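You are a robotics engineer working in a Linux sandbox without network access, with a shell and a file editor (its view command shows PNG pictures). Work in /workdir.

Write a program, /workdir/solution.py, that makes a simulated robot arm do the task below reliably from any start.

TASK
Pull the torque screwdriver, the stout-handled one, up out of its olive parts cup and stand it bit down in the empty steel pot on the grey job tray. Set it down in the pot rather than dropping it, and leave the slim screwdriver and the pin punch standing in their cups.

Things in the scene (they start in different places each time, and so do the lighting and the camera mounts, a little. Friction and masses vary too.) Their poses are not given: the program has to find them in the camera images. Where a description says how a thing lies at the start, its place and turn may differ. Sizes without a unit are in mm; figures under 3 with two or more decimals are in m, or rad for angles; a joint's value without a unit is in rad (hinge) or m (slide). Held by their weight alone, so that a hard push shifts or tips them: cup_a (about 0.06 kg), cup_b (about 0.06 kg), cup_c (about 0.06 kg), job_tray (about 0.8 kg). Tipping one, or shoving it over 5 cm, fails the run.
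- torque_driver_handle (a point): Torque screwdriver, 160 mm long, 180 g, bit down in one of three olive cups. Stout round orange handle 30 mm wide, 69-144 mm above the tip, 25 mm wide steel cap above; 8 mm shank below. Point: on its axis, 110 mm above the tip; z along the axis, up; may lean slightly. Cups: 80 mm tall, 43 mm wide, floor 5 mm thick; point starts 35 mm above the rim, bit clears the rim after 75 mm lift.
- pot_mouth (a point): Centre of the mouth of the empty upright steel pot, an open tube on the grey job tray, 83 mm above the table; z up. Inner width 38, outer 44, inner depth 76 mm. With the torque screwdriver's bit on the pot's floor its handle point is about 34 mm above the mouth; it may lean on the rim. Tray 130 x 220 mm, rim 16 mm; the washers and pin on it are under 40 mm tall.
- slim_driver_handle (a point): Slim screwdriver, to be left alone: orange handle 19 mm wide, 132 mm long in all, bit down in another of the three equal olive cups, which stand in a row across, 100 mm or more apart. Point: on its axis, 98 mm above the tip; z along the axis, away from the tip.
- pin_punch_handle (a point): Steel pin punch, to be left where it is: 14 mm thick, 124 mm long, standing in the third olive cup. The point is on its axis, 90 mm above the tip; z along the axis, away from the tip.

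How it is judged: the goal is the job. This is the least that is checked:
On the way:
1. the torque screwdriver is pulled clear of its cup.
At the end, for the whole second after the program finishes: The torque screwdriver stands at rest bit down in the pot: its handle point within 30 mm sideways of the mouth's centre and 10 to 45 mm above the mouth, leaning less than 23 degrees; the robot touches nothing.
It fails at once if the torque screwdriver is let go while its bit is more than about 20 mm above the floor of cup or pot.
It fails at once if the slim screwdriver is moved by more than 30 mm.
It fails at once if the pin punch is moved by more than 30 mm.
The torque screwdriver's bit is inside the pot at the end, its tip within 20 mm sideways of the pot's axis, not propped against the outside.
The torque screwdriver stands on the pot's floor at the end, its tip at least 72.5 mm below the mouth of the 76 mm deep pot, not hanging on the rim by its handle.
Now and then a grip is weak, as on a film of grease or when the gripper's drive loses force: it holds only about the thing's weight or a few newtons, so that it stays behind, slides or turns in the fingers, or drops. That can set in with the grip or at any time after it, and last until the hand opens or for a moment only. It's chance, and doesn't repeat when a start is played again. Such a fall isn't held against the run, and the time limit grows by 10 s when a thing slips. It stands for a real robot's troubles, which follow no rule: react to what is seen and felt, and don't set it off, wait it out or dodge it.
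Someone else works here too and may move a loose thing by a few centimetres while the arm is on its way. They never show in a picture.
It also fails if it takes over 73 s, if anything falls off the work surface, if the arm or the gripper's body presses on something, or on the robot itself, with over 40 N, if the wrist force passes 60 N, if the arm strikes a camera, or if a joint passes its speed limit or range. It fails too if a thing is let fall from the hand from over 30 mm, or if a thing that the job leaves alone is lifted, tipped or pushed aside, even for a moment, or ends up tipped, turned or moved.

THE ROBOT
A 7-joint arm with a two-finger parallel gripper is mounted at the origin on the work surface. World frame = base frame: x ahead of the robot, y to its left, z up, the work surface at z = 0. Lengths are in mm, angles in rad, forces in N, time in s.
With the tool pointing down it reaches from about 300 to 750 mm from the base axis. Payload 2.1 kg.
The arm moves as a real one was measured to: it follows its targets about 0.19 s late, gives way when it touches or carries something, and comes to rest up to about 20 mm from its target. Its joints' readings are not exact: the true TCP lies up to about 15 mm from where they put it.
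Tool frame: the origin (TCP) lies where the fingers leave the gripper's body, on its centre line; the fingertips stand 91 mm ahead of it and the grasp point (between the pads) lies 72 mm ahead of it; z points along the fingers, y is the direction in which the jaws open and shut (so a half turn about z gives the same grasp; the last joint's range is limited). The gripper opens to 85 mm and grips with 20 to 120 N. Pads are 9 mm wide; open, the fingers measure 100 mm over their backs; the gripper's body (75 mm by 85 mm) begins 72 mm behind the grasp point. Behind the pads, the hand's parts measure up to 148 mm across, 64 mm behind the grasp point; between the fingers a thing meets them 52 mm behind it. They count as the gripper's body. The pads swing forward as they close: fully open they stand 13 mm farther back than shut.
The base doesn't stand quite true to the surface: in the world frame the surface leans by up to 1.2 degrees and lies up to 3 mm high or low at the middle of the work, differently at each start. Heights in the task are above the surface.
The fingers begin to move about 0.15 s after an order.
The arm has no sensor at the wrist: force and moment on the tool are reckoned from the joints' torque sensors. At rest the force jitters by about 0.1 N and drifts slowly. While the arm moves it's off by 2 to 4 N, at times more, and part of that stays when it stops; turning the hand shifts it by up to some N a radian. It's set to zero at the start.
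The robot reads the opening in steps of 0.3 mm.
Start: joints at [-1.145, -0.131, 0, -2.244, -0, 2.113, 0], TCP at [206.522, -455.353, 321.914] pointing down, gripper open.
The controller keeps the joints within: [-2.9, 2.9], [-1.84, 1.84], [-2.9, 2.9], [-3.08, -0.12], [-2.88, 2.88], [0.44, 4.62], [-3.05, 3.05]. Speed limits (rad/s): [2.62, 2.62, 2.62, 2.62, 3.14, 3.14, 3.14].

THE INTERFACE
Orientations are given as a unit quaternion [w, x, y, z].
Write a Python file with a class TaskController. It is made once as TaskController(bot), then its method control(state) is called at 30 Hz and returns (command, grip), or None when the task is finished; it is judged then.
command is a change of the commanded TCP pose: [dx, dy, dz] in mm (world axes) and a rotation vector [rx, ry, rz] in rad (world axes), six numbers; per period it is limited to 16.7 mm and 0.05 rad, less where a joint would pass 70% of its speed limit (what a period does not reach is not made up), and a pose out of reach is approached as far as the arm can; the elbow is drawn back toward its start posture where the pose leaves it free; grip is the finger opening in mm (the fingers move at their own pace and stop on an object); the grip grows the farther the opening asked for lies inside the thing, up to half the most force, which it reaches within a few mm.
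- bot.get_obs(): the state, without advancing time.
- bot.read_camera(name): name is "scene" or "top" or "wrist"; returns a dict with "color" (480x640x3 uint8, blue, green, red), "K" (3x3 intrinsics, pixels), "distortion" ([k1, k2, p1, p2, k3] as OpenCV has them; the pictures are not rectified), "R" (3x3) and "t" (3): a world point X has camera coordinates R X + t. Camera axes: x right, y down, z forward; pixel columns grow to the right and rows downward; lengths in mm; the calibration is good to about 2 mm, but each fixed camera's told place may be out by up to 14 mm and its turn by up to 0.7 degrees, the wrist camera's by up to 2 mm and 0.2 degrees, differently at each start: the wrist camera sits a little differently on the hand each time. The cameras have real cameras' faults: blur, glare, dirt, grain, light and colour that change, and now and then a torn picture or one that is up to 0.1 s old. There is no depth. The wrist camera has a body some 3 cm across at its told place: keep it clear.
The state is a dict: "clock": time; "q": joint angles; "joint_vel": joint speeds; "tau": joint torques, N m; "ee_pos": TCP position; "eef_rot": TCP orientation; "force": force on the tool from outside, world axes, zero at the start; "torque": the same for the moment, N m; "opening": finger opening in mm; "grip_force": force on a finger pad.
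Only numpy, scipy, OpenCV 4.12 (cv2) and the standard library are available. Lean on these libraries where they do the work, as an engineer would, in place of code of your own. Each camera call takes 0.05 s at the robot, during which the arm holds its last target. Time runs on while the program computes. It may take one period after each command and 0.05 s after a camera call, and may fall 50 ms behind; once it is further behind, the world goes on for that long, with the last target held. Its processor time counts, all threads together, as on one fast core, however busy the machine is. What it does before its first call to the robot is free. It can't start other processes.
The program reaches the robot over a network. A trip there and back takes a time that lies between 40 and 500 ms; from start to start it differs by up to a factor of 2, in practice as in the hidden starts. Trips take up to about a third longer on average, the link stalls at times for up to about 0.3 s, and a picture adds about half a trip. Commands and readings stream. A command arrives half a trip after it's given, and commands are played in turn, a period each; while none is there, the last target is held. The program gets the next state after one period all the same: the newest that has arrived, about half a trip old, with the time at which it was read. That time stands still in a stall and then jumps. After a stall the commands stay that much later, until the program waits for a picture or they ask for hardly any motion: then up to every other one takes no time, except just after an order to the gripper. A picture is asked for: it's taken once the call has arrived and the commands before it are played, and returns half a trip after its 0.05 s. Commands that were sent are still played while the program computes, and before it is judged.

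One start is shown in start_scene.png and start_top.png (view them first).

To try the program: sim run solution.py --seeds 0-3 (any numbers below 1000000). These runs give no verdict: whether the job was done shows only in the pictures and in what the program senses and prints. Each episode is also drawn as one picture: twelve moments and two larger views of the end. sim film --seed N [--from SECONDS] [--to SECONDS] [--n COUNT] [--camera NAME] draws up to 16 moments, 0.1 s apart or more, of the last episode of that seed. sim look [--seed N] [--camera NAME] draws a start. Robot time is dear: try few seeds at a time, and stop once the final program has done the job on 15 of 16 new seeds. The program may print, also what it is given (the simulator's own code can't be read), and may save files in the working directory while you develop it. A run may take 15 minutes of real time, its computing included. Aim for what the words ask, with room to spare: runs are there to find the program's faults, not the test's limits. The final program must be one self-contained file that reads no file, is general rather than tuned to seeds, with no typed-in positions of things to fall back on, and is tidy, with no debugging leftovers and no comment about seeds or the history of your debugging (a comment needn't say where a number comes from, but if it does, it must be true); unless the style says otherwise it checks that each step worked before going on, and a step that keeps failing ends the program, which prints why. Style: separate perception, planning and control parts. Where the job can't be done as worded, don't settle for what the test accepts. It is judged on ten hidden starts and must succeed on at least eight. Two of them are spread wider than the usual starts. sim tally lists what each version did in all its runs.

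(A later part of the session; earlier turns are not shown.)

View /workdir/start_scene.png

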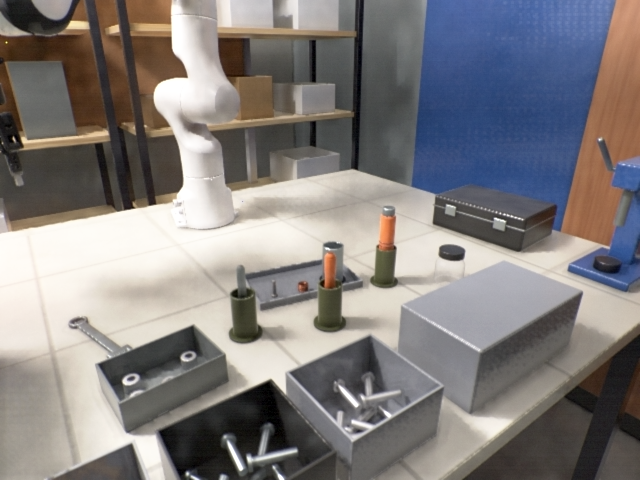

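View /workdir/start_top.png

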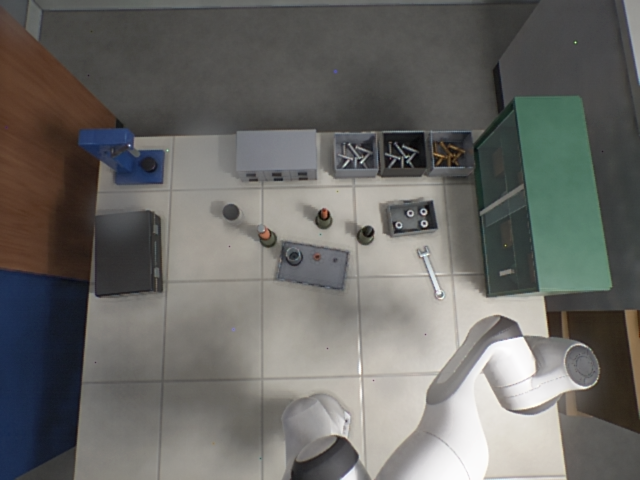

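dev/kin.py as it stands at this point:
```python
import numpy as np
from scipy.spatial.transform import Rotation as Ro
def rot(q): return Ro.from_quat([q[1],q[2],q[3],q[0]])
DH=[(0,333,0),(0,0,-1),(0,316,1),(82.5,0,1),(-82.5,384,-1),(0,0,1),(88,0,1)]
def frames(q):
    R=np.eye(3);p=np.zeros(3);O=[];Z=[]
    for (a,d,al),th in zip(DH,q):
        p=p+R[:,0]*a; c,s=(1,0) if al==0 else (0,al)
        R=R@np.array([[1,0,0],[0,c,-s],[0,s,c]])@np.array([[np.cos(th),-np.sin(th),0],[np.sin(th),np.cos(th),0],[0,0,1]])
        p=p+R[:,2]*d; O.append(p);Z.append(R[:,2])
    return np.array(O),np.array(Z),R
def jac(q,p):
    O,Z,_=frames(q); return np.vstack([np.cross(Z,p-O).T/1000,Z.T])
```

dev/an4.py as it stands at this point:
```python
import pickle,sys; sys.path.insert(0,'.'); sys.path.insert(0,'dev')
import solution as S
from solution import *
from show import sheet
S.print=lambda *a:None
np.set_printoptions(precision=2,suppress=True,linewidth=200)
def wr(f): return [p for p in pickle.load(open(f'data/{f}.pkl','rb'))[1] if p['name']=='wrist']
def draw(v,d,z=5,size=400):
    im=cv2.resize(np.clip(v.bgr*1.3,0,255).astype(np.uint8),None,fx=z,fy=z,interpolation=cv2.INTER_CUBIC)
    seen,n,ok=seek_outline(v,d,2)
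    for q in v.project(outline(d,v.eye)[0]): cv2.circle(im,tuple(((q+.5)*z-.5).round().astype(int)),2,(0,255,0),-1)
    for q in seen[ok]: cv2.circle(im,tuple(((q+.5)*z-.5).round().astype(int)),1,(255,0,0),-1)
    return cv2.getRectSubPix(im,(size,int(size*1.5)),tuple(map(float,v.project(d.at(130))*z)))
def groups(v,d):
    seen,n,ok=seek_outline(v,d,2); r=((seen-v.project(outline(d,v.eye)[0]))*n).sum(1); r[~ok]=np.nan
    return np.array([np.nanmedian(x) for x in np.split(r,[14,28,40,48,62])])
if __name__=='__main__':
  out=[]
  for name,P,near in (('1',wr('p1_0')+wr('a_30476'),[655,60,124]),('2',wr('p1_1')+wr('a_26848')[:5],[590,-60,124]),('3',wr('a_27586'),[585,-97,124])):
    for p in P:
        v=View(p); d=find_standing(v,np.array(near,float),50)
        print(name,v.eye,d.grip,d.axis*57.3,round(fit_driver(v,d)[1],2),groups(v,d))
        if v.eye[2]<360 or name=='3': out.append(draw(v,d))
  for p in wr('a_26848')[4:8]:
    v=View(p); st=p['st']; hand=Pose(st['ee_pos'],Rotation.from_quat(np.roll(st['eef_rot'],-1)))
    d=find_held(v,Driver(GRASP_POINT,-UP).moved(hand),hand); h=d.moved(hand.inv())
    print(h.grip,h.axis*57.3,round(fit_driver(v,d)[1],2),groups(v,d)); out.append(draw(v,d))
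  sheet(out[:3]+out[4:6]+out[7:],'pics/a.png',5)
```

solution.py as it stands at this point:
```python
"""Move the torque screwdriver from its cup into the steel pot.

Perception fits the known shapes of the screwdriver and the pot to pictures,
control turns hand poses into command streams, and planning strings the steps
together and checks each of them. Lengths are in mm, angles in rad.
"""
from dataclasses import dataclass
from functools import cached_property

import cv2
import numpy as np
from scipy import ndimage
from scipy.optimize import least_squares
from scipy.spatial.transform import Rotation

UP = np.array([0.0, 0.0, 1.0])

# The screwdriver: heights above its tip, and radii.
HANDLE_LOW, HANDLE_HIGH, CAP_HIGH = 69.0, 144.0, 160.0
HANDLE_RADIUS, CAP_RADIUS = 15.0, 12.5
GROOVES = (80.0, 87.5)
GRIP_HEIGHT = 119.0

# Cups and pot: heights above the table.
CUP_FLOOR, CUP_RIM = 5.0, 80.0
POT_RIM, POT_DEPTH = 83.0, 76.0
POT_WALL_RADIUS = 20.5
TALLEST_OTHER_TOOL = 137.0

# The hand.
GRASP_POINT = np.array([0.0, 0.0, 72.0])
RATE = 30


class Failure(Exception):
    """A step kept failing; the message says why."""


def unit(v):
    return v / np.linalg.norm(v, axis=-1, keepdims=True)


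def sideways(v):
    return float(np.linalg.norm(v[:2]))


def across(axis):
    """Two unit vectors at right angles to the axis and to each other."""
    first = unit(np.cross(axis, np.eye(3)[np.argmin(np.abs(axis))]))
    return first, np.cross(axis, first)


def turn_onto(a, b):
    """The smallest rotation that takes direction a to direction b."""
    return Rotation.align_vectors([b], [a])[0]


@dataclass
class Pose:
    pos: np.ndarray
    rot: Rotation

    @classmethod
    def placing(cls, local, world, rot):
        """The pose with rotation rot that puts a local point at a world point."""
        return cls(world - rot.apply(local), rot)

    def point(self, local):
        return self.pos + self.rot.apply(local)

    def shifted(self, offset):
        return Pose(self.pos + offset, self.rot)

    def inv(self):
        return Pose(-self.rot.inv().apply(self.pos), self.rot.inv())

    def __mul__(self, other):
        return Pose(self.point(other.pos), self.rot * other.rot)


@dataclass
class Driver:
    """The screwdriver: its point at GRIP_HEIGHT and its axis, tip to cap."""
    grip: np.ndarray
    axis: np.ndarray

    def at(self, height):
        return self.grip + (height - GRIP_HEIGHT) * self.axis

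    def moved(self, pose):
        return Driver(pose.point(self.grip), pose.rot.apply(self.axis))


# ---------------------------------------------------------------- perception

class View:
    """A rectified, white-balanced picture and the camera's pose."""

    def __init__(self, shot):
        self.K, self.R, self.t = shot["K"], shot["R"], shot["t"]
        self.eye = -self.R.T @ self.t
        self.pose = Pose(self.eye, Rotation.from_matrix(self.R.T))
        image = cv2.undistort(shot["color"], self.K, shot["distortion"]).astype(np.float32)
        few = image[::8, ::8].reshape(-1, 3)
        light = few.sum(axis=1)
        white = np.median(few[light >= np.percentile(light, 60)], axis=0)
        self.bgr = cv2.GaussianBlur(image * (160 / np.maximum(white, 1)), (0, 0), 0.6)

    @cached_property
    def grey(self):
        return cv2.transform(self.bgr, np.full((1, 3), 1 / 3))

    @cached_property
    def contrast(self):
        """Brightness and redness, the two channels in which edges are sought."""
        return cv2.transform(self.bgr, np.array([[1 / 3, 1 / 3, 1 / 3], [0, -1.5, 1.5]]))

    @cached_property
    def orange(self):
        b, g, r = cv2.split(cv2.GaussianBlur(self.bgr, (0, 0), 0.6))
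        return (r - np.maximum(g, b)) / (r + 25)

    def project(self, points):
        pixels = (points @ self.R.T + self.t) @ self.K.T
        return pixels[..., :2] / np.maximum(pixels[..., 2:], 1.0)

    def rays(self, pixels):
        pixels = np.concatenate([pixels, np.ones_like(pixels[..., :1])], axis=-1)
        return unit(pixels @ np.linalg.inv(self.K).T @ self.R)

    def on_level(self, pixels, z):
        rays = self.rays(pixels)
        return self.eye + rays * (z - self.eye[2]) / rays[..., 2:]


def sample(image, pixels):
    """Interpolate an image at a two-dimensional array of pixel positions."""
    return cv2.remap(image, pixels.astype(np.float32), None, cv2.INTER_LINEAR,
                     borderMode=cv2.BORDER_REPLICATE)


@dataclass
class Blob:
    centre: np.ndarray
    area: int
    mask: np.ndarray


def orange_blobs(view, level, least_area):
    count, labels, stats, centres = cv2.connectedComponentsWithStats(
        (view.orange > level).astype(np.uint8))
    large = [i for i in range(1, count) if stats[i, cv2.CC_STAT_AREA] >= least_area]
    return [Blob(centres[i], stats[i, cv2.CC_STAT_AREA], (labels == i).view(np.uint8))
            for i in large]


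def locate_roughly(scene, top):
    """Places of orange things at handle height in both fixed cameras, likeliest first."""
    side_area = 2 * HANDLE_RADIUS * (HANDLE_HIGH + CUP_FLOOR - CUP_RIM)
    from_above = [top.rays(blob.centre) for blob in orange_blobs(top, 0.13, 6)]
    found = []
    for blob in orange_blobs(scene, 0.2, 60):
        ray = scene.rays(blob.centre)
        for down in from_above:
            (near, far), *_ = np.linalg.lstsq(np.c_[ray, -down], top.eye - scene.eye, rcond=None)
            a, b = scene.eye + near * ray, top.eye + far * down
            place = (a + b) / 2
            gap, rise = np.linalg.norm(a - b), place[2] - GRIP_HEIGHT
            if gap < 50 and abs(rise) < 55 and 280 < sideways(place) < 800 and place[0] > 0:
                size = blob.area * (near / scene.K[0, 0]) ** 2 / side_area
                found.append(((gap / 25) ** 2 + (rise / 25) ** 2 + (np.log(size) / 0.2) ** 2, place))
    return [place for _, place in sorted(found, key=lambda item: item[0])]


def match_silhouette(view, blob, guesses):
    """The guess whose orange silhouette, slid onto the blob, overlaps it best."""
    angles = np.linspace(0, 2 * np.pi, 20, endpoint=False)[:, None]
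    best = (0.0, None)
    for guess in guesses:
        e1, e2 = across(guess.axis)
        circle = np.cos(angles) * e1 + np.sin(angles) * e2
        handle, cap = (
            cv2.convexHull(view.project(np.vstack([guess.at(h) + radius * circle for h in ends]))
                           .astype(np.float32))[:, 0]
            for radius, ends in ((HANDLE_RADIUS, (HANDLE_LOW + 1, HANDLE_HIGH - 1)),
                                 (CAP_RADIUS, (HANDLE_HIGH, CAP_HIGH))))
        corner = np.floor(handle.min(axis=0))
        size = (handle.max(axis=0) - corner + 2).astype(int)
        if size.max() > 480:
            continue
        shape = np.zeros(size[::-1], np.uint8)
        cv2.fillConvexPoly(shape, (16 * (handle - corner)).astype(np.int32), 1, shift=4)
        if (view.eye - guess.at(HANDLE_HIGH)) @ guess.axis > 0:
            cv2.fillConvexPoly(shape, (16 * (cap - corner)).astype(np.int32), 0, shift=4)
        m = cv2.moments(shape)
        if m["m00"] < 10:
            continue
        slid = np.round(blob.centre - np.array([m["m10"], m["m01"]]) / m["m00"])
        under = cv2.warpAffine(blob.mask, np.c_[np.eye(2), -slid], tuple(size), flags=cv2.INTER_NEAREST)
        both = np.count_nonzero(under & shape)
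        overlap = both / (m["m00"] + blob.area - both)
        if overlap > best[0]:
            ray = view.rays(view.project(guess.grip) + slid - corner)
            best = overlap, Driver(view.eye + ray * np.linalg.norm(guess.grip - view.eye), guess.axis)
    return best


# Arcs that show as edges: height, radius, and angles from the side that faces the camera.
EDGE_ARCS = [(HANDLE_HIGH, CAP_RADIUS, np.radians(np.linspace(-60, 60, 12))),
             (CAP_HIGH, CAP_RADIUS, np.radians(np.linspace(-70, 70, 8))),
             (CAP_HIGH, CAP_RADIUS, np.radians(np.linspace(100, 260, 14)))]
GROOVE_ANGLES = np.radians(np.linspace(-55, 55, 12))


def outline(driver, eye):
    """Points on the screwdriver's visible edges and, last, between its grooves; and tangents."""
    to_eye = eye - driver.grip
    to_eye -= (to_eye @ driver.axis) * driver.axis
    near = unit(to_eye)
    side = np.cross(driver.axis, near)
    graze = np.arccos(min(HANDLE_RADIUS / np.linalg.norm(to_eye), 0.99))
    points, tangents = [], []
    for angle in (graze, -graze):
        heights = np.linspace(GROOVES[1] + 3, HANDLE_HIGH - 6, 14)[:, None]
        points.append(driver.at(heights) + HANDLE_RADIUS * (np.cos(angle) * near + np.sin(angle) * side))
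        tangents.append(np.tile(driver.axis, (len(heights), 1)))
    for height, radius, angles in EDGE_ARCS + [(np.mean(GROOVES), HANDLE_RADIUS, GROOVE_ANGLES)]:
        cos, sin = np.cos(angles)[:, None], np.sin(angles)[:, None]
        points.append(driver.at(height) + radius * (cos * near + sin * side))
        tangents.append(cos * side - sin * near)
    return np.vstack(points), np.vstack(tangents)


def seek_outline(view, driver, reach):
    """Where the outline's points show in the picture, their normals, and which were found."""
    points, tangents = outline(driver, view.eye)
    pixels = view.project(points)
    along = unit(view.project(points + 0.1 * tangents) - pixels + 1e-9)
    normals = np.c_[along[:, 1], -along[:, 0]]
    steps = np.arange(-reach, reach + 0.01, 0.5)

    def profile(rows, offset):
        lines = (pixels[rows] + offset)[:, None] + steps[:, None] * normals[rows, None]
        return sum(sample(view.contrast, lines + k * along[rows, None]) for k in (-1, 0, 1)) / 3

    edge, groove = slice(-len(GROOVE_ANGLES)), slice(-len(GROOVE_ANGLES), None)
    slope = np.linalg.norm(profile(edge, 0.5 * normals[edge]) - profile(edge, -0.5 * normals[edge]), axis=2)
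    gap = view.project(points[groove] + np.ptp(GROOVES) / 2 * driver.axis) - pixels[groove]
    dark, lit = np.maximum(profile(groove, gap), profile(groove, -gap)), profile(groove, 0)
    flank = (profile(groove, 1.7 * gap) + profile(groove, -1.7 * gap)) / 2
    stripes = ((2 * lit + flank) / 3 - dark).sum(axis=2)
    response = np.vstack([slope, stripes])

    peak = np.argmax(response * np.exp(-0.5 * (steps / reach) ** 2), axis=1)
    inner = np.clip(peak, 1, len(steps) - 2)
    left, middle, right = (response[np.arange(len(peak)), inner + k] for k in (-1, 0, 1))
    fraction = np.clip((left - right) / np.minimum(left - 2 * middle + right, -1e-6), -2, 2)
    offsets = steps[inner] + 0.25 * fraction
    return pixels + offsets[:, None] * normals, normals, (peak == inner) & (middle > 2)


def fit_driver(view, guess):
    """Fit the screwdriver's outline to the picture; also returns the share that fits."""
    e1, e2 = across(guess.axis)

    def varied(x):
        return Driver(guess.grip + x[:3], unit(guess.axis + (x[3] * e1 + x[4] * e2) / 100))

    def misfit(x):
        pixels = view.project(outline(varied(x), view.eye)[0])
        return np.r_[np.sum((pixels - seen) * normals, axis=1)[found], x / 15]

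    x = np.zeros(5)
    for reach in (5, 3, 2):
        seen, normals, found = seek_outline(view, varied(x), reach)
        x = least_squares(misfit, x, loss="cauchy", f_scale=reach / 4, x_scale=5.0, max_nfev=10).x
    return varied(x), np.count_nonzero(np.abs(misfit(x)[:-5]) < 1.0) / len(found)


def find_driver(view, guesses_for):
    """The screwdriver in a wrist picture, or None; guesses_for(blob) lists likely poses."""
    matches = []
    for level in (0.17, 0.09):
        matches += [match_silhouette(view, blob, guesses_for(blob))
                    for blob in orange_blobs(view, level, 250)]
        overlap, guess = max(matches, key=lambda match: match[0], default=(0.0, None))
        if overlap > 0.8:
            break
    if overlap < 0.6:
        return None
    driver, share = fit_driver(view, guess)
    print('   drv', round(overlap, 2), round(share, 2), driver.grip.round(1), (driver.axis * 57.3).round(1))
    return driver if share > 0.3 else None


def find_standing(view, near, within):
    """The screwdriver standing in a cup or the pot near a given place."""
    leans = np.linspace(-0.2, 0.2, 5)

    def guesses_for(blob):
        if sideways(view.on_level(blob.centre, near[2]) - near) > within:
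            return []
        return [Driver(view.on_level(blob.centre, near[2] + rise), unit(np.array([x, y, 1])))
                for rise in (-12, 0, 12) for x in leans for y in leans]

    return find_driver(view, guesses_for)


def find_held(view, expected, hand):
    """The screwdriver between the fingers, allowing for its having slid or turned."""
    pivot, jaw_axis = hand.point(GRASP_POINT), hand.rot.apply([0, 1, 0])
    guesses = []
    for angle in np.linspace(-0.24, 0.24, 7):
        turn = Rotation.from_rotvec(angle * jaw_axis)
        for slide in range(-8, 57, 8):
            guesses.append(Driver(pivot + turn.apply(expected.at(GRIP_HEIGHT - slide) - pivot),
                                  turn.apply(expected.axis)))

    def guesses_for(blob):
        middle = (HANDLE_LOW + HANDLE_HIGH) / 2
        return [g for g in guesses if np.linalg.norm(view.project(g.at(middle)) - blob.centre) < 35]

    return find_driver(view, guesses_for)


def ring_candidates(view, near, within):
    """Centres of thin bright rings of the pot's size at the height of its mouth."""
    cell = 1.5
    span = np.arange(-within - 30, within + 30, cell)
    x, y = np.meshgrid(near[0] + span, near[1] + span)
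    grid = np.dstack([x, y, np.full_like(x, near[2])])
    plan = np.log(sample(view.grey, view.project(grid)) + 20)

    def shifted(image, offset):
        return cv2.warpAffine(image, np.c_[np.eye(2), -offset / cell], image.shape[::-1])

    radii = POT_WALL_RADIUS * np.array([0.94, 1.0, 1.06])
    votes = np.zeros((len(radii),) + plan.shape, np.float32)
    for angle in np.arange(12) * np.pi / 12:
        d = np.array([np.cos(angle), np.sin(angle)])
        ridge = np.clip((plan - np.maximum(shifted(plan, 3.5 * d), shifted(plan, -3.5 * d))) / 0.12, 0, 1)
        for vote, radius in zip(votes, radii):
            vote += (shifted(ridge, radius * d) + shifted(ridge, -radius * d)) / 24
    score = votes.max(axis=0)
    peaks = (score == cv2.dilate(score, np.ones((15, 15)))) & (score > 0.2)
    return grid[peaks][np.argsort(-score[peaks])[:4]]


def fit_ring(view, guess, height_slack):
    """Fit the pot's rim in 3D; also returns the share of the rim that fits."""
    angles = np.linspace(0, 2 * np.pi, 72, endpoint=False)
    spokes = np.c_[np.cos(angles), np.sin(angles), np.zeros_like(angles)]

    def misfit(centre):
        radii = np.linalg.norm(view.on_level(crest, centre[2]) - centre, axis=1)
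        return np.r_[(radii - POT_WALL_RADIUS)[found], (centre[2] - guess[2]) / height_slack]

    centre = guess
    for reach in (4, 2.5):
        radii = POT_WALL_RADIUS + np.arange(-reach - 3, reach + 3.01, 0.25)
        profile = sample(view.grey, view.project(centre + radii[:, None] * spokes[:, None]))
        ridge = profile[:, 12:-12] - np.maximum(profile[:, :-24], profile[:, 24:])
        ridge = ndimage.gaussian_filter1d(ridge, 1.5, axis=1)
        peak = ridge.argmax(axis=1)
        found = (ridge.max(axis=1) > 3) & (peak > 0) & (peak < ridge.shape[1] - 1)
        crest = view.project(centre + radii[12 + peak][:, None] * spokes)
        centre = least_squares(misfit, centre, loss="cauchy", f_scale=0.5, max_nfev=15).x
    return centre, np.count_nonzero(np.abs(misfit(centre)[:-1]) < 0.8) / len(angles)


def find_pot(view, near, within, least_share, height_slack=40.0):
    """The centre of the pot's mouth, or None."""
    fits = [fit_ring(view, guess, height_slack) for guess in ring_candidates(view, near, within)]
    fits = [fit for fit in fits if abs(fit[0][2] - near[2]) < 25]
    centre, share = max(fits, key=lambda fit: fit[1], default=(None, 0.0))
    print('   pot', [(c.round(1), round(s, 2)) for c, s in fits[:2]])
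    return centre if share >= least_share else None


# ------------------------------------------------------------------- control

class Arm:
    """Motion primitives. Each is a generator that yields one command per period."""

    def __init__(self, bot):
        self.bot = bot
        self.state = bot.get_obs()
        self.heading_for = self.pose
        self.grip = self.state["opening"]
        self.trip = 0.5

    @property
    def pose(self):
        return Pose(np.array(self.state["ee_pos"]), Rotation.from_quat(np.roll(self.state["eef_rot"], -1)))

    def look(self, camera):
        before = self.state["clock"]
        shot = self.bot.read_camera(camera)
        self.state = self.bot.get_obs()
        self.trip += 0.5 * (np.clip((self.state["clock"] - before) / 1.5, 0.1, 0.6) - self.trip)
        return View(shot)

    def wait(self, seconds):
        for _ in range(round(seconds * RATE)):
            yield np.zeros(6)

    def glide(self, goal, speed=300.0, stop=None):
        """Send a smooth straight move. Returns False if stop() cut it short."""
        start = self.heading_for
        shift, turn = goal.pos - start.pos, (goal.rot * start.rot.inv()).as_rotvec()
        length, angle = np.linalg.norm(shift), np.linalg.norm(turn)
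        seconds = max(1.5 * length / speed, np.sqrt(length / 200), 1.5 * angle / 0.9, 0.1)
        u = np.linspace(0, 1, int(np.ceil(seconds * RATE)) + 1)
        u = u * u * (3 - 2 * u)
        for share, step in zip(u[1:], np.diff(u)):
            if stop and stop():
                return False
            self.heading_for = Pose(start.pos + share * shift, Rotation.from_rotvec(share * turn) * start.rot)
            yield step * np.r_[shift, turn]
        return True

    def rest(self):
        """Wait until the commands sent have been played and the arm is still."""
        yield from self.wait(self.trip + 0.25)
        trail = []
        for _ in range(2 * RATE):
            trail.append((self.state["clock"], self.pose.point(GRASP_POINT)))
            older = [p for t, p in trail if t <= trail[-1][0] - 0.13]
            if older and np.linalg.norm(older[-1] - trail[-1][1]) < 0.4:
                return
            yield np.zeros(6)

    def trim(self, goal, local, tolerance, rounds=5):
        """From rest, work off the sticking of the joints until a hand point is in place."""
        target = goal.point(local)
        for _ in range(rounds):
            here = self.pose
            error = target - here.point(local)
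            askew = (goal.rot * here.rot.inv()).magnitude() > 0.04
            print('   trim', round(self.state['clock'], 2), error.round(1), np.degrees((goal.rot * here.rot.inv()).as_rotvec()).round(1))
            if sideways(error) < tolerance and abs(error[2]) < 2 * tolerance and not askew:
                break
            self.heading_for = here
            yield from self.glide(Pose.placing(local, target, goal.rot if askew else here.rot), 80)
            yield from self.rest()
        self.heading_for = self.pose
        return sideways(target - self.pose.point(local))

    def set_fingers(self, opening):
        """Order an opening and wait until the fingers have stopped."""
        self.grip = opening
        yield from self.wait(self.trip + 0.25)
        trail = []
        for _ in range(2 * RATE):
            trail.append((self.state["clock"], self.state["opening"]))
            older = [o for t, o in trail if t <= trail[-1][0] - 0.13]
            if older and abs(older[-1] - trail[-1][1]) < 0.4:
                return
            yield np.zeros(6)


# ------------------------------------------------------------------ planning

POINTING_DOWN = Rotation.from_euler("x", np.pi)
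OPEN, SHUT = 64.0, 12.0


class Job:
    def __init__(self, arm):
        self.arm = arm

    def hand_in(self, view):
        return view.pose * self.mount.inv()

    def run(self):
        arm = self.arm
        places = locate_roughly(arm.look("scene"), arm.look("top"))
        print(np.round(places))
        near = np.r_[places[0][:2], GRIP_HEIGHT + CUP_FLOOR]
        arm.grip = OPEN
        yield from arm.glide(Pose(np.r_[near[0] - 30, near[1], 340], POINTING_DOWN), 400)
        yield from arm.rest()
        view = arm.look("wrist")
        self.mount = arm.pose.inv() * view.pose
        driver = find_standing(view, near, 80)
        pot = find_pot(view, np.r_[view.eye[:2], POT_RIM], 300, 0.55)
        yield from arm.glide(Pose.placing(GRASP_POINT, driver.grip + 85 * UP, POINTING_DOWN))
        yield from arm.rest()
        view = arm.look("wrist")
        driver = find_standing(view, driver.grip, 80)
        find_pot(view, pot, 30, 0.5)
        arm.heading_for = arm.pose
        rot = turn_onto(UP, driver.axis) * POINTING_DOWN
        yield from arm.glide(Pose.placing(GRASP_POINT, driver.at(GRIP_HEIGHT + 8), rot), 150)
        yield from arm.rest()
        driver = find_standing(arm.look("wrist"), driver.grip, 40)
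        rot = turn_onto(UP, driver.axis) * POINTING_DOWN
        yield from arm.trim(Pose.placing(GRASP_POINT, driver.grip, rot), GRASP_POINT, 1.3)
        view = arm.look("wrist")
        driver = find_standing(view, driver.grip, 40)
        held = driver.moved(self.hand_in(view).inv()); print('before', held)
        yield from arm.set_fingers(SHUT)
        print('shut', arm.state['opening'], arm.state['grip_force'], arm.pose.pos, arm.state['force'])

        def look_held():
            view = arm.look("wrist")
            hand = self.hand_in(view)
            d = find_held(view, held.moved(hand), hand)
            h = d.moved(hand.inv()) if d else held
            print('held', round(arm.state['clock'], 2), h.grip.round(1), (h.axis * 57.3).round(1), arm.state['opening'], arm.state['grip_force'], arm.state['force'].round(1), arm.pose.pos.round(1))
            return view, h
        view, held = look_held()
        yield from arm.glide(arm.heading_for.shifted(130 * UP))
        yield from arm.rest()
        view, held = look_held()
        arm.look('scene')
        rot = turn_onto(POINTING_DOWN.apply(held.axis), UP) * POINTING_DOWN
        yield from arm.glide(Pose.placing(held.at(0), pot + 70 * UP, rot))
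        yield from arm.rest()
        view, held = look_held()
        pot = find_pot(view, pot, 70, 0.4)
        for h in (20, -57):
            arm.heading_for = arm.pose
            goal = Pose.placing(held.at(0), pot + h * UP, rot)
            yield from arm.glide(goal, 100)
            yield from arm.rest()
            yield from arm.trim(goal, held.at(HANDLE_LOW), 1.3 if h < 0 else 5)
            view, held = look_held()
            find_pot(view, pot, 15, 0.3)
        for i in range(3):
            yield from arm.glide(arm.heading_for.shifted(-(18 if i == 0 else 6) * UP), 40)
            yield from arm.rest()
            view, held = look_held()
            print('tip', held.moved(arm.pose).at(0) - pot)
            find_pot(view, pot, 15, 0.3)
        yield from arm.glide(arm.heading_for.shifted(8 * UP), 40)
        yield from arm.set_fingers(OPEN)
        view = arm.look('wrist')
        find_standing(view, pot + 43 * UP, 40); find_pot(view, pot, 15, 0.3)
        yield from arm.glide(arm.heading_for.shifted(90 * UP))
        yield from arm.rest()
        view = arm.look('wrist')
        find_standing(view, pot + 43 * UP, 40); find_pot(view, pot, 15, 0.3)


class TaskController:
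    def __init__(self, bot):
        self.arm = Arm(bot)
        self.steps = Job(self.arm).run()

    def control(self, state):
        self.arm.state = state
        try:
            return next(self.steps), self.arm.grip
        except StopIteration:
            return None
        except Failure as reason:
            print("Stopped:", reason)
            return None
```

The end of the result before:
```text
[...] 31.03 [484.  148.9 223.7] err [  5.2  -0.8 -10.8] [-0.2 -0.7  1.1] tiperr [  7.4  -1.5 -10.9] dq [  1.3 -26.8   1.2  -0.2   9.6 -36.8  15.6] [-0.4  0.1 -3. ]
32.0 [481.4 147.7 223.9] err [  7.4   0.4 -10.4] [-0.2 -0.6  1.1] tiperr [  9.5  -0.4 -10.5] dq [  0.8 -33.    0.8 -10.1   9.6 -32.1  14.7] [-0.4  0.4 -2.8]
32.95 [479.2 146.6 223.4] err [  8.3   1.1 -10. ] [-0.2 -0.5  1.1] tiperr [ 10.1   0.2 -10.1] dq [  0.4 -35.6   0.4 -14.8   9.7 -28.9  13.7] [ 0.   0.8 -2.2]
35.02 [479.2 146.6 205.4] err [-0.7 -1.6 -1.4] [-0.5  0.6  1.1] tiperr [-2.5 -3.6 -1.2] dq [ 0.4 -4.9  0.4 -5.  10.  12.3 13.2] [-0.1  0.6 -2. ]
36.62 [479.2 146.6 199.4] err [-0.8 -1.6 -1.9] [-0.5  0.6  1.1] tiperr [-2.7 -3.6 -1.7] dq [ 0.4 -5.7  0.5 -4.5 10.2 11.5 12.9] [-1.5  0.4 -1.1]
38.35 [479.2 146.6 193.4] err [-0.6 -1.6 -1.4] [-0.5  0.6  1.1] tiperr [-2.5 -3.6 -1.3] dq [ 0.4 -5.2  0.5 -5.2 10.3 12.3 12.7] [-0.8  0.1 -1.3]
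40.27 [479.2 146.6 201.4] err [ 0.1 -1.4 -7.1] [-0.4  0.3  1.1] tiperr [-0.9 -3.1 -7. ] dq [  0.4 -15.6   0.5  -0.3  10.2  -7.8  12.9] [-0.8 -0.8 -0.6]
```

```bash
cd /workdir; cat > dev/probe2.py <<'E'
import numpy as np, pickle
from scipy.spatial.transform import Rotation as Ro
def rot(q): return Ro.from_quat([q[1],q[2],q[3],q[0]])
DOWN=Ro.from_euler('x',np.pi)
class TaskController:
    def __init__(s,bot): s.bot=bot; s.g=None; s.log=[]
    def control(s,st):
        s.st=st
        if s.g is None:
            s.p=np.array([206.522,-455.353,321.914]); s.r=rot(st['eef_rot']); s.g=s.run()
        s.log.append(dict(st,cp=s.p.copy(),cr=s.r.as_quat()))
        try: return next(s.g)
        except StopIteration:
            pickle.dump((s.log,[]),open('data/p2.pkl','wb')); return None
    def move(s,p,r,T,w=32):
        p0,r0=s.p.copy(),s.r; dv=(r*r0.inv()).as_rotvec(); n=int(T*30)
        for i in range(1,n+1):
            u=i/n; u=u*u*(3-2*u)
            pn=p0+u*(np.array(p)-p0); rn=Ro.from_rotvec(u*dv)*r0
            c=np.r_[pn-s.p,(rn*s.r.inv()).as_rotvec()]; s.p,s.r=pn,rn
            yield c,64
        for i in range(w): yield np.zeros(6),64
    def run(s):
        g=np.random.default_rng(0)
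        for c in ([480,120,320],[630,0,320]):
            yield from s.move(c,DOWN,2.5,75)
            for k in range(17):
                d=np.r_[g.uniform(-30,30,2),g.uniform(-35,35)]
                yield from s.move(c+d,Ro.from_rotvec(g.uniform(-.06,.06,3))*DOWN,.6)
E
sim run dev/probe2.py --seeds 4
cat > dev/an6.py <<'E'
import sys,pickle; sys.path.insert(0,'dev')
from kin import *
from scipy.optimize import least_squares
np.set_printoptions(precision=2,suppress=True,linewidth=200)
log,_=pickle.load(open('data/p2.pkl','rb'))
idx=[i for i in range(40,len(log)-1) if np.all(log[i]['cp']==log[i-25]['cp']) and np.any(log[i+1]['cp']!=log[i]['cp'])]
Kq=np.diag([40,30,50,25,35,25,10]);Kx=np.diag([400]*3+[15]*3)
for i in idx:
    l=log[i]; R=rot(l['eef_rot']); Rc=Ro.from_quat(l['cr'])
    f=l['ee_pos']+R.apply([0,0,-100.8]); fc=l['cp']+Rc.apply([0,0,-100.8])
    J=jac(l['q'],f); e=np.r_[(fc-f)/1000,(Rc*R.inv()).as_rotvec()]; dq=np.linalg.pinv(J)@e
    print(round(l['clock'],1),'dq',(dq*1000).round(0),'tau',(J.T@Kx@J+Kq)@dq,'mv',((l['q']-log[i-48]['q'])*1000).round(0))
E
python3 dev/an6.py
```

```text
seed 4: ran (68.15 s)
  peaks (forces smoothed over 0.04 s; joint_speed as a share of its limit): {'wrist_N': 1.33, 'joint_speed': 0.26}
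seed 4 drawn, picture: /workdir/pics/film_7_4.png
1 run
4.8 dq [ -2.  12.   6.  24. -19.  -7.  29.] tau [-0.08 -0.38  0.32  2.02 -0.68  0.29  0.51] mv [ 183.    9. -177.    0.  -34.    0.   26.]
6.5 dq [ -0.   7.   2.  21. -18.  -8.  14.] tau [ 0.05 -0.84  0.19  2.07 -0.77  0.27  0.17] mv [  96.   86. -104.   12.  -91.   20.    7.]
8.1 dq [  1. -13.   0.  14.  16. -42.  18.] tau [ 0.11 -2.15  0.06  1.68  0.93 -1.02  0.52] mv [ 73. -19. -52.  52.  94. -26.  59.]
9.8 dq [ -2.   7.  -2.  30. -13. -44. -21.] tau [-0.37 -0.78 -0.41  1.96 -0.82 -1.04 -0.54] mv [ 19.   0. -69.  47. -84. -68. -27.]
11.5 dq [  0. -29.   5. -19. -19.   7.  28.] tau [ 0.18 -2.57  0.43  0.3  -0.75  0.39  0.48] mv [  32.   -3.   21. -133.   -2.  112.    8.]
13.2 dq [  3.  -4.  -5.  17.  21. -38. -29.] tau [ 0.39 -1.34 -0.02  1.43  0.88 -1.   -0.56] mv [   0.  -52.  -37.  112.   68. -110.  -40.]
14.8 dq [  2. -13.   5.  -4. -13.   5.  30.] tau [ 0.46 -1.58  0.66  0.82 -0.4   0.44  0.52] mv [  1.  74.  -0. -70.   0. 128.   3.]
16.5 dq [ -2.  -5.   5.  16. -19. -38.  29.] tau [-0.14 -1.4   0.21  1.39 -0.76 -0.99  0.53] mv [  43.  -67.   35.   67.  -37. -120.   97.]
18.2 dq [  1. -10.  -6.  -5.  19.   8. -31.] tau [-0.11 -1.21 -0.49  0.56  0.73  0.46 -0.53] mv [ -4.   6. -68. -92.  12. 124. -84.]
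19.8 dq [ -2.  -9.   6.  17. -18. -41.  28.] tau [-0.2  -1.87  0.22  1.71 -0.74 -1.    0.53] mv [  13.  -44.   67.   28.  -12. -139.  124.]
21.5 dq [  2. -22.  -5. -14.  13.   8. -27.] tau [ 0.05 -2.05 -0.31  0.4   0.44  0.46 -0.52] mv [-17.  -0. -77. -67.  -1. 129. -59.]
23.2 dq [ -0.  -6.  -1.  -1. -10.   6. -18.] tau [ 0.11 -0.89  0.08  0.66 -0.64  0.43 -0.53] mv [  0.  35.   8. -23.  -0.  50. -61.]
24.8 dq [ -2.  -3.   6.  23. -20. -43.  29.] tau [-0.13 -1.46  0.26  1.93 -0.78 -1.    0.53] mv [ 24.  -0.  78.  44. -28. -71.  49.]
26.5 dq [  2.  10.  -3.  34.  20. -44. -18.] tau [ 0.21 -0.49 -0.06  2.11  0.85 -1.   -0.27] mv [  3.  11. -16.  40.  -1. -12.   0.]
28.1 dq [ -1.  11.  -5.  35.  19. -44. -31.] tau [-0.29 -0.56 -0.56  2.14  0.7  -1.   -0.54] mv [ -9.  40. -58.  90.   0. -37. -33.]
29.8 dq [  4. -27.  -1. -20.  18.  10. -13.] tau [ 0.64 -2.37  0.39  0.21  0.79  0.46 -0.23] mv [  3. -71.  24. -90.  48.  42.   0.]
31.5 dq [  1.   4.   1.  21.  21. -19. -27.] tau [ 0.72 -1.1   0.75  2.02  0.85 -0.12 -0.55] mv [  5. 173.  -0.  84.  19.   3. -22.]
33.1 dq [  0. -17.   5.  -4.  -1. -19.  25.] tau [ 0.27 -1.55  0.52  0.29  0.11 -0.61  0.53] mv [  11. -205.   17.  -79.    0.  -60.   82.]
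38.1 dq [ -3.  12.  -1.  38.  -9. -45. -18.] tau [-0.37 -0.83 -0.34  2.19 -0.6  -1.02 -0.46] mv [-33.   0.  35.   2.  -4.  -1.   0.]
39.8 dq [ -1.  11.   0.  31. -11. -23. -20.] tau [ 0.08 -1.    0.07  2.23 -0.7  -0.21 -0.57] mv [-10.  67.  50.  58.  -6.   0.  -5.]
41.5 dq [  5. -26.  -4. -14. -19. -22.  27.] tau [-0.11 -2.67 -0.57  0.26 -0.82 -0.79  0.53] mv [  -0. -103.   -1.  -80.  -59.  -52.   92.]
43.1 dq [ -3.  14.  -2.  41.  -6. -46. -15.] tau [-0.81 -0.91 -0.74  2.23 -0.45 -1.05 -0.33] mv [  -9.   93.  -11.  191.   -0. -103.    0.]
44.8 dq [ -7. -30.   3. -28.  20.  12. -30.] tau [-0.39 -3.05  0.1   0.25  0.85  0.44 -0.56] mv [ -22.  -83.   -0. -119.   29.   76.  -47.]
46.5 dq [ -3.   5.  -1.  23.  -9. -16. -23.] tau [-0.51 -1.49 -0.41  2.09 -0.63  0.02 -0.58] mv [-12. 133.   0.  43.  -1.  61. -42.]
48.1 dq [  1.  -3.   2.  24.  -1. -44.  -7.] tau [ 0.47 -2.31  0.47  2.09 -0.09 -1.04 -0.21] mv [  0.   0.  24.  24.  -0. -32.  -0.]
49.8 dq [ -3.  15.  -0.  42.  16. -45.  15.] tau [-0.66 -0.8  -0.44  2.23  0.86 -1.02  0.51] mv [-13.   2.  -6.  61.  10. -61.   1.]
51.5 dq [ -7. -31.   6. -30.  18.  11. -28.] tau [-0.12 -3.06  0.52  0.1   0.71  0.42 -0.53] mv [  12.  -60.   36. -190.   16.  151.   -4.]
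53.1 dq [ -4. -30.   1. -26.   5.  10. -25.] tau [-0.35 -3.01 -0.09  0.22  0.06  0.44 -0.53] mv [ -19.  -83.  -29. -114.    0.   47.  -31.]
54.8 dq [  7.  12.  -6.  41. -19. -46.  26.] tau [-0.06 -1.16 -0.71  2.44 -0.84 -1.    0.53] mv [  -0.   94.   -9.  273.  -49. -159.    9.]
56.5 dq [  1. -31.  -2. -29.   2.  12.  18.] tau [-0.28 -3.14 -0.37  0.23  0.21  0.43  0.46] mv [ 51. -47.  27. -78.  -0.  12.  25.]
58.1 dq [ -5.   8.   4.  25.  18. -10. -10.] tau [-0.26 -1.31  0.22  2.27  0.85  0.28 -0.1 ] mv [-46.  57. -20.   5.  81.  53.   0.]
59.8 dq [ -2.  15.   3.  42.  -0. -46. -21.] tau [ 0.36 -0.79  0.6   2.26 -0.07 -1.05 -0.54] mv [   3.   25.   26.  105.    0. -127.  -13.]
61.5 dq [  4. -12.  -4.  -8. -13.   6.   8.] tau [-0.06 -1.79 -0.48  0.69 -0.66  0.39  0.12] mv [-16.  31. -30. -44.  -8.  72.  -0.]
63.1 dq [  6. -27.  -4. -25. -18.  11.  25.] tau [ 0.2  -2.85 -0.29  0.3  -0.74  0.45  0.46] mv [  38. -130.   28. -130.  -18.   60.   17.]
64.8 dq [ -1.  -9.   1.  15.  -5. -37. -21.] tau [ 0.19 -2.56  0.26  1.88 -0.4  -0.83 -0.55] mv [-46. -26. -34.  20.  -2.   1. -69.]
```

```bash
cd /workdir; cat > dev/an7.py <<'E'
import sys; sys.path.insert(0,'dev')
from an4 import *
out=[]
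for p in wr('a_30476')+wr('a_26848')[:8]+wr('a_27586')+wr('p1_1')[3:5]+wr('p1_0')[4:]:
    v=View(p); c=(335,300) if p['st']['clock'] not in() else 0
    b=max(orange_blobs(v,.09,250),key=lambda b:b.area); c=tuple(map(float,b.centre))
    o=cv2.getRectSubPix(v.orange,(90,130),c); im=cv2.getRectSubPix(v.bgr,(90,130),c)
    out.append(cv2.resize(np.hstack([im.clip(0,255).astype(np.uint8),cv2.applyColorMap(((o+.05)*500).clip(0,255).astype(np.uint8),cv2.COLORMAP_JET)]),None,fx=2.2,fy=2.2))
sheet(out,'pics/a.png',5)
E
python3 dev/an7.py
```

View /workdir/pics/a.png

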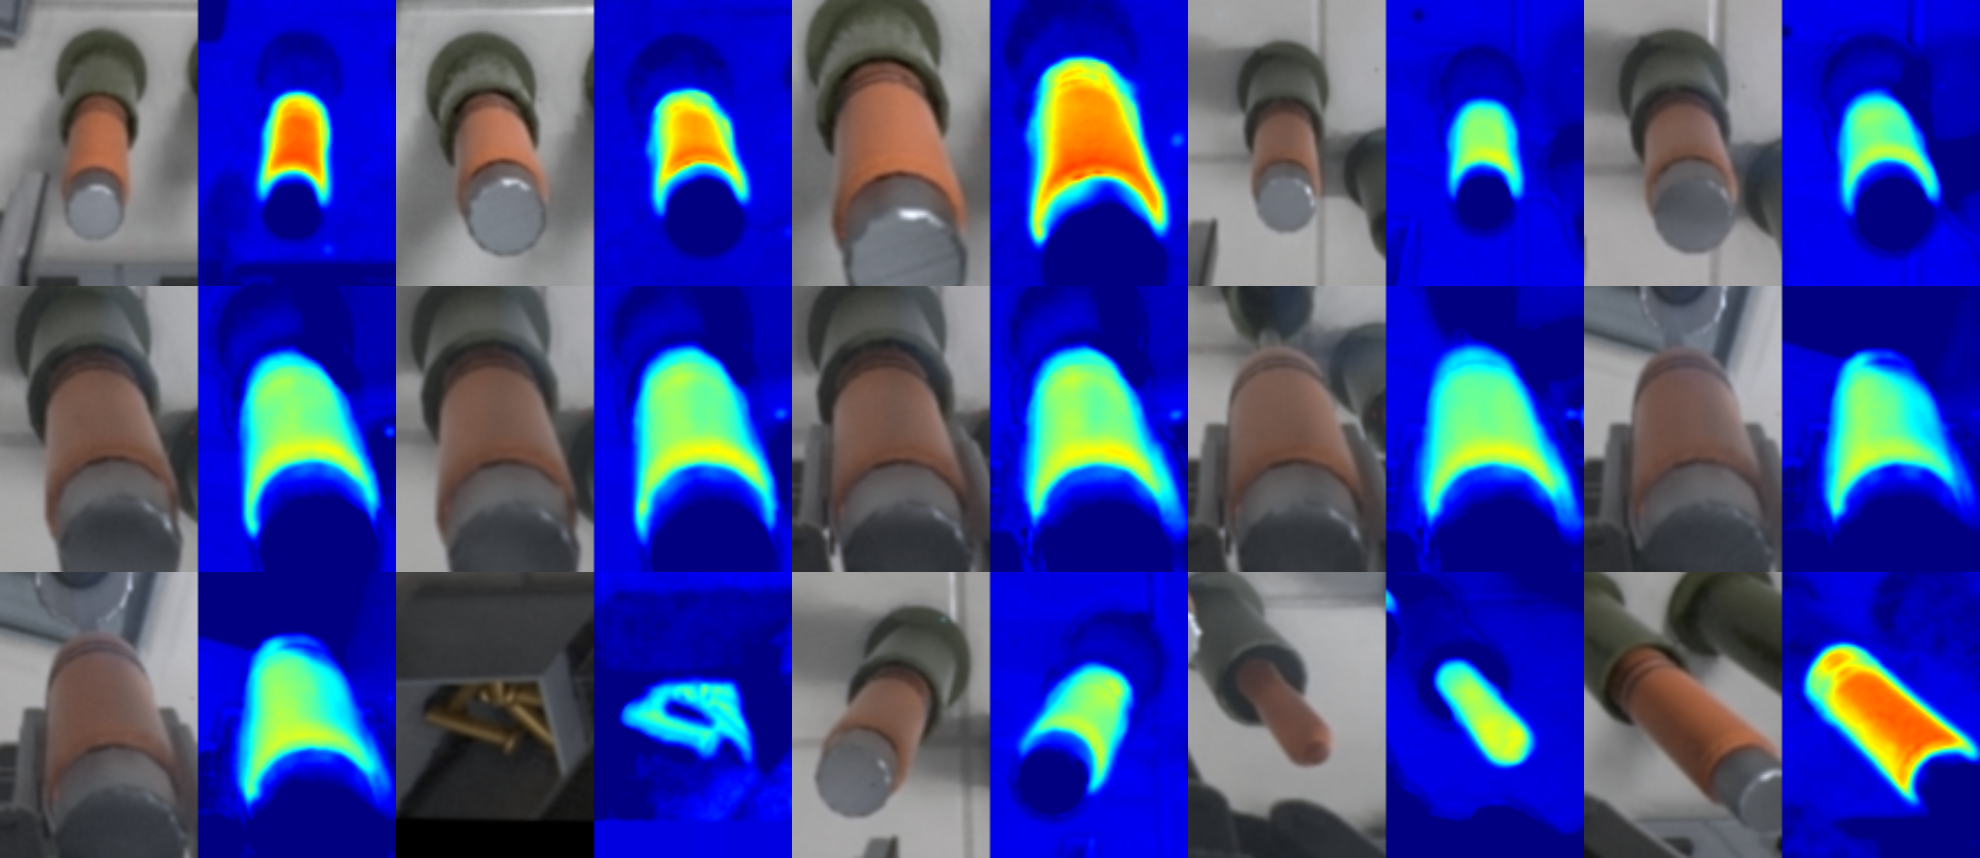

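```bash
cd /workdir; python3 - <<'E'
s=open('solution.py').read()
a=s.index("# Arcs that show"); b=s.index("def fit_driver(")
new='''# Arcs that show as edges: height, radius, and angles from the side that faces the camera.
CAP_ARCS = [(HANDLE_HIGH, CAP_RADIUS, np.radians(np.linspace(-60, 60, 12))),
            (CAP_HIGH, CAP_RADIUS, np.radians(np.linspace(-70, 70, 6))),
            (CAP_HIGH, CAP_RADIUS, np.radians(np.linspace(100, 260, 14)))]
LOW_ARC = (HANDLE_LOW, HANDLE_RADIUS, np.radians(np.linspace(-45, 45, 14)))


def outline(driver, eye):
    """Points on the screwdriver's visible edges, the handle's low end last, and their tangents."""
    to_eye = eye - driver.grip
    to_eye -= (to_eye @ driver.axis) * driver.axis
    near = unit(to_eye)
    side = np.cross(driver.axis, near)
    graze = np.arccos(min(HANDLE_RADIUS / np.linalg.norm(to_eye), 0.99))
    points, tangents = [], []
    for angle in (graze, -graze):
        heights = np.linspace(HANDLE_LOW + 15, HANDLE_HIGH - 6, 14)[:, None]
        points.append(driver.at(heights) + HANDLE_RADIUS * (np.cos(angle) * near + np.sin(angle) * side))
        tangents.append(np.tile(driver.axis, (len(heights), 1)))
    for height, radius, angles in CAP_ARCS + [LOW_ARC]:
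        cos, sin = np.cos(angles)[:, None], np.sin(angles)[:, None]
        points.append(driver.at(height) + radius * (cos * near + sin * side))
        tangents.append(cos * side - sin * near)
    return np.vstack(points), np.vstack(tangents)


def seek_outline(view, driver, reach):
    """Where the outline's points show in the picture, their normals, and which were found."""
    points, tangents = outline(driver, view.eye)
    pixels = view.project(points)
    along = unit(view.project(points + 0.1 * tangents) - pixels + 1e-9)
    normals = np.c_[along[:, 1], -along[:, 0]]
    steps = np.linspace(-1, 1, 21)
    reaches = np.full(len(points), float(reach))
    low = slice(-len(LOW_ARC[2]), None)
    reaches[low] *= 2

    def change(image, width):
        lines = pixels[:, None] + np.outer(reaches, steps)[..., None] * normals[:, None]
        return sum(sign * sample(image, lines + (k * along + sign * width / 2 * normals)[:, None])
                   for sign in (1, -1) for k in (-1, 0, 1)) / 3

    response = np.linalg.norm(change(view.contrast, 1.0), axis=2)
    # Grooves and shadow crowd the low end of the handle: there, seek where the orange ends.
    inward = np.sign(np.sum(normals * (view.project(points + driver.axis) - pixels), axis=1))
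    response[low] = (100 * inward[:, None] * change(view.orange, 3.0))[low]

    peak = np.argmax(response * np.exp(-0.5 * steps ** 2), axis=1)
    inner = np.clip(peak, 1, len(steps) - 2)
    left, middle, right = (response[np.arange(len(peak)), inner + k] for k in (-1, 0, 1))
    fraction = np.clip((left - right) / np.minimum(left - 2 * middle + right, -1e-6), -4, 4) / 2
    offsets = reaches * (steps[inner] + fraction * (steps[1] - steps[0]))
    return pixels + offsets[:, None] * normals, normals, (peak == inner) & (middle > 2)


'''
s=s[:a]+new+s[b:]
s=s.replace("GROOVES = (80.0, 87.5)\n","").replace("(r - np.maximum(g, b)) / (r + 25)","(r - g) / (r + 25)").replace("< 1.0) / len(found)","< 1.3) / len(found)")
open('solution.py','w').write(s)
E
sed -i 's/\[14,28,40,48,62\]/[14,28,40,46,60]/; s/d.at(130)/d.at(118)/' dev/an4.py; python3 dev/an4.py 2>&1 | grep -v -i warn
```

View /workdir/pics/a.png

```text
  return np.array([np.nanmedian(x) for x in np.split(r,[14,28,40,46,60])])
1 [413.12 -70.33 455.59] [661.02  59.2  115.85] [ 0.95  2.25 57.25] 0.76 [ 0.07 -1.7  -0.01 -0.04 -0.04 -0.17]
1 [433.29  84.13 455.88] [664.91  55.75 111.9 ] [ 2.4   0.18 57.25] 1.0 [-0.25  0.11  0.13 -0.24  0.2  -0.04]
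1 [457.58  84.63 369.76] [661.89  58.07 117.39] [ 2.28  0.87 57.25] 0.82 [ 0.09  0.03  0.14 -0.49  0.17  0.  ]
1 [502.07 -10.63 367.04] [653.72  59.01 124.23] [ 0.8   1.08 57.28] 0.89 [-0.05 -0.04  0.07 -0.37 -0.05  0.05]
1 [ 501.91 -109.96  367.35] [656.06  62.83 118.26] [ 0.62  1.59 57.27] 0.99 [-0.1  -0.11  0.07 -0.63  0.2  -0.01]
1 [507.8   69.48 414.95] [655.39  57.48 122.47] [ 1.29  0.86 57.28] 0.99 [ 0.02 -0.04 -0.03  0.13 -0.03 -0.02]
1 [568.82  45.42 356.26] [652.59  58.63 122.29] [ 1.54  1.21 57.27] 0.96 [ 0.17 -0.01 -0.22  0.5  -0.03 -0.08]
1 [576.28  49.71 287.84] [651.23  59.9  124.66] [ 1.25  0.99 57.28] 0.96 [ 0.42 -0.02 -0.09  0.66  0.06 -0.06]
2 [413.09 -70.32 455.61] [593.96 -63.01 119.27] [-0.38 -0.02 57.3 ] 0.97 [-0.15  0.13 -0.07  0.57  0.07  0.02]
2 [433.25  84.13 455.89] [593.18 -64.12 123.11] [-0.81 -1.24 57.28] 0.97 [ 0.06 -0.1  -0.08 -0.1  -0.07  0.03]
2 [457.65  84.66 369.49] [591.64 -62.28 125.06] [-1.09 -0.94 57.28] 0.97 [-0.03 -0.03 -0.06  0.08  0.03 -0.05]
2 [502.01 -10.3  367.07] [589.95 -61.5  135.07] [ 3.1  -3.36 57.12] 0.72 [-0.04 -0.    0.22  1.86   nan -0.09]
2 [ 501.89 -109.96  367.37] [592.61 -58.62 115.72] [ 0.15  0.53 57.3 ] 0.96 [-1.02  0.55  0.02  0.38  0.13  0.  ]
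2 [465.91 -62.11 415.61] [590.96 -62.08 122.26] [-0.73 -0.15 57.3 ] 0.92 [-0.18  0.17 -0.04  1.08  0.07 -0.03]
2 [503.16 -73.86 353.39] [589.6  -60.46 122.89] [-0.71  0.04 57.3 ] 0.91 [-0.23  0.07 -0.15  0.91  0.07 -0.  ]
2 [513.33 -73.19 285.57] [587.37 -59.41 129.54] [-0.64  0.19 57.3 ] 0.91 [ 0.02  0.11  0.11 -0.22  2.2  -0.01]
2 [514.7  -71.55 279.23] [588.34 -59.04 124.93] [-0.77  0.13 57.29] 0.93 [-0.35  0.33 -0.09  1.23  0.36  0.08]
2 [515.27 -71.16 279.64] [589.14 -59.52 124.64] [-0.73  0.41 57.29] 0.91 [-0.3   0.22  0.01  0.98  0.48  0.09]
3 [ 454.32 -100.44  415.7 ] [584.8  -97.07 132.8 ] [ 4.49  1.13 57.11] 0.76 [-0.    0.13 -0.03  0.15   nan -0.12]
[-2.09 -0.62 64.9 ] [ -3.64   1.06 -57.17] 0.84 [ 0.06  0.   -0.03  0.39 -1.06 -0.1 ]
[ 0.75 -1.3  71.52] [ -2.6    0.97 -57.23] 0.86 [-0.8   0.52  0.18 -0.14  0.18  0.09]
[-0.89 -0.81 68.72] [ -4.09   1.06 -57.14] 0.86 [-0.3   0.47 -0.    1.6   0.19  0.1 ]
[-0.94 -0.86 68.63] [ -4.11   1.17 -57.14] 0.86 [-0.34  0.38  0.09  1.48  0.19  0.2 ]
```

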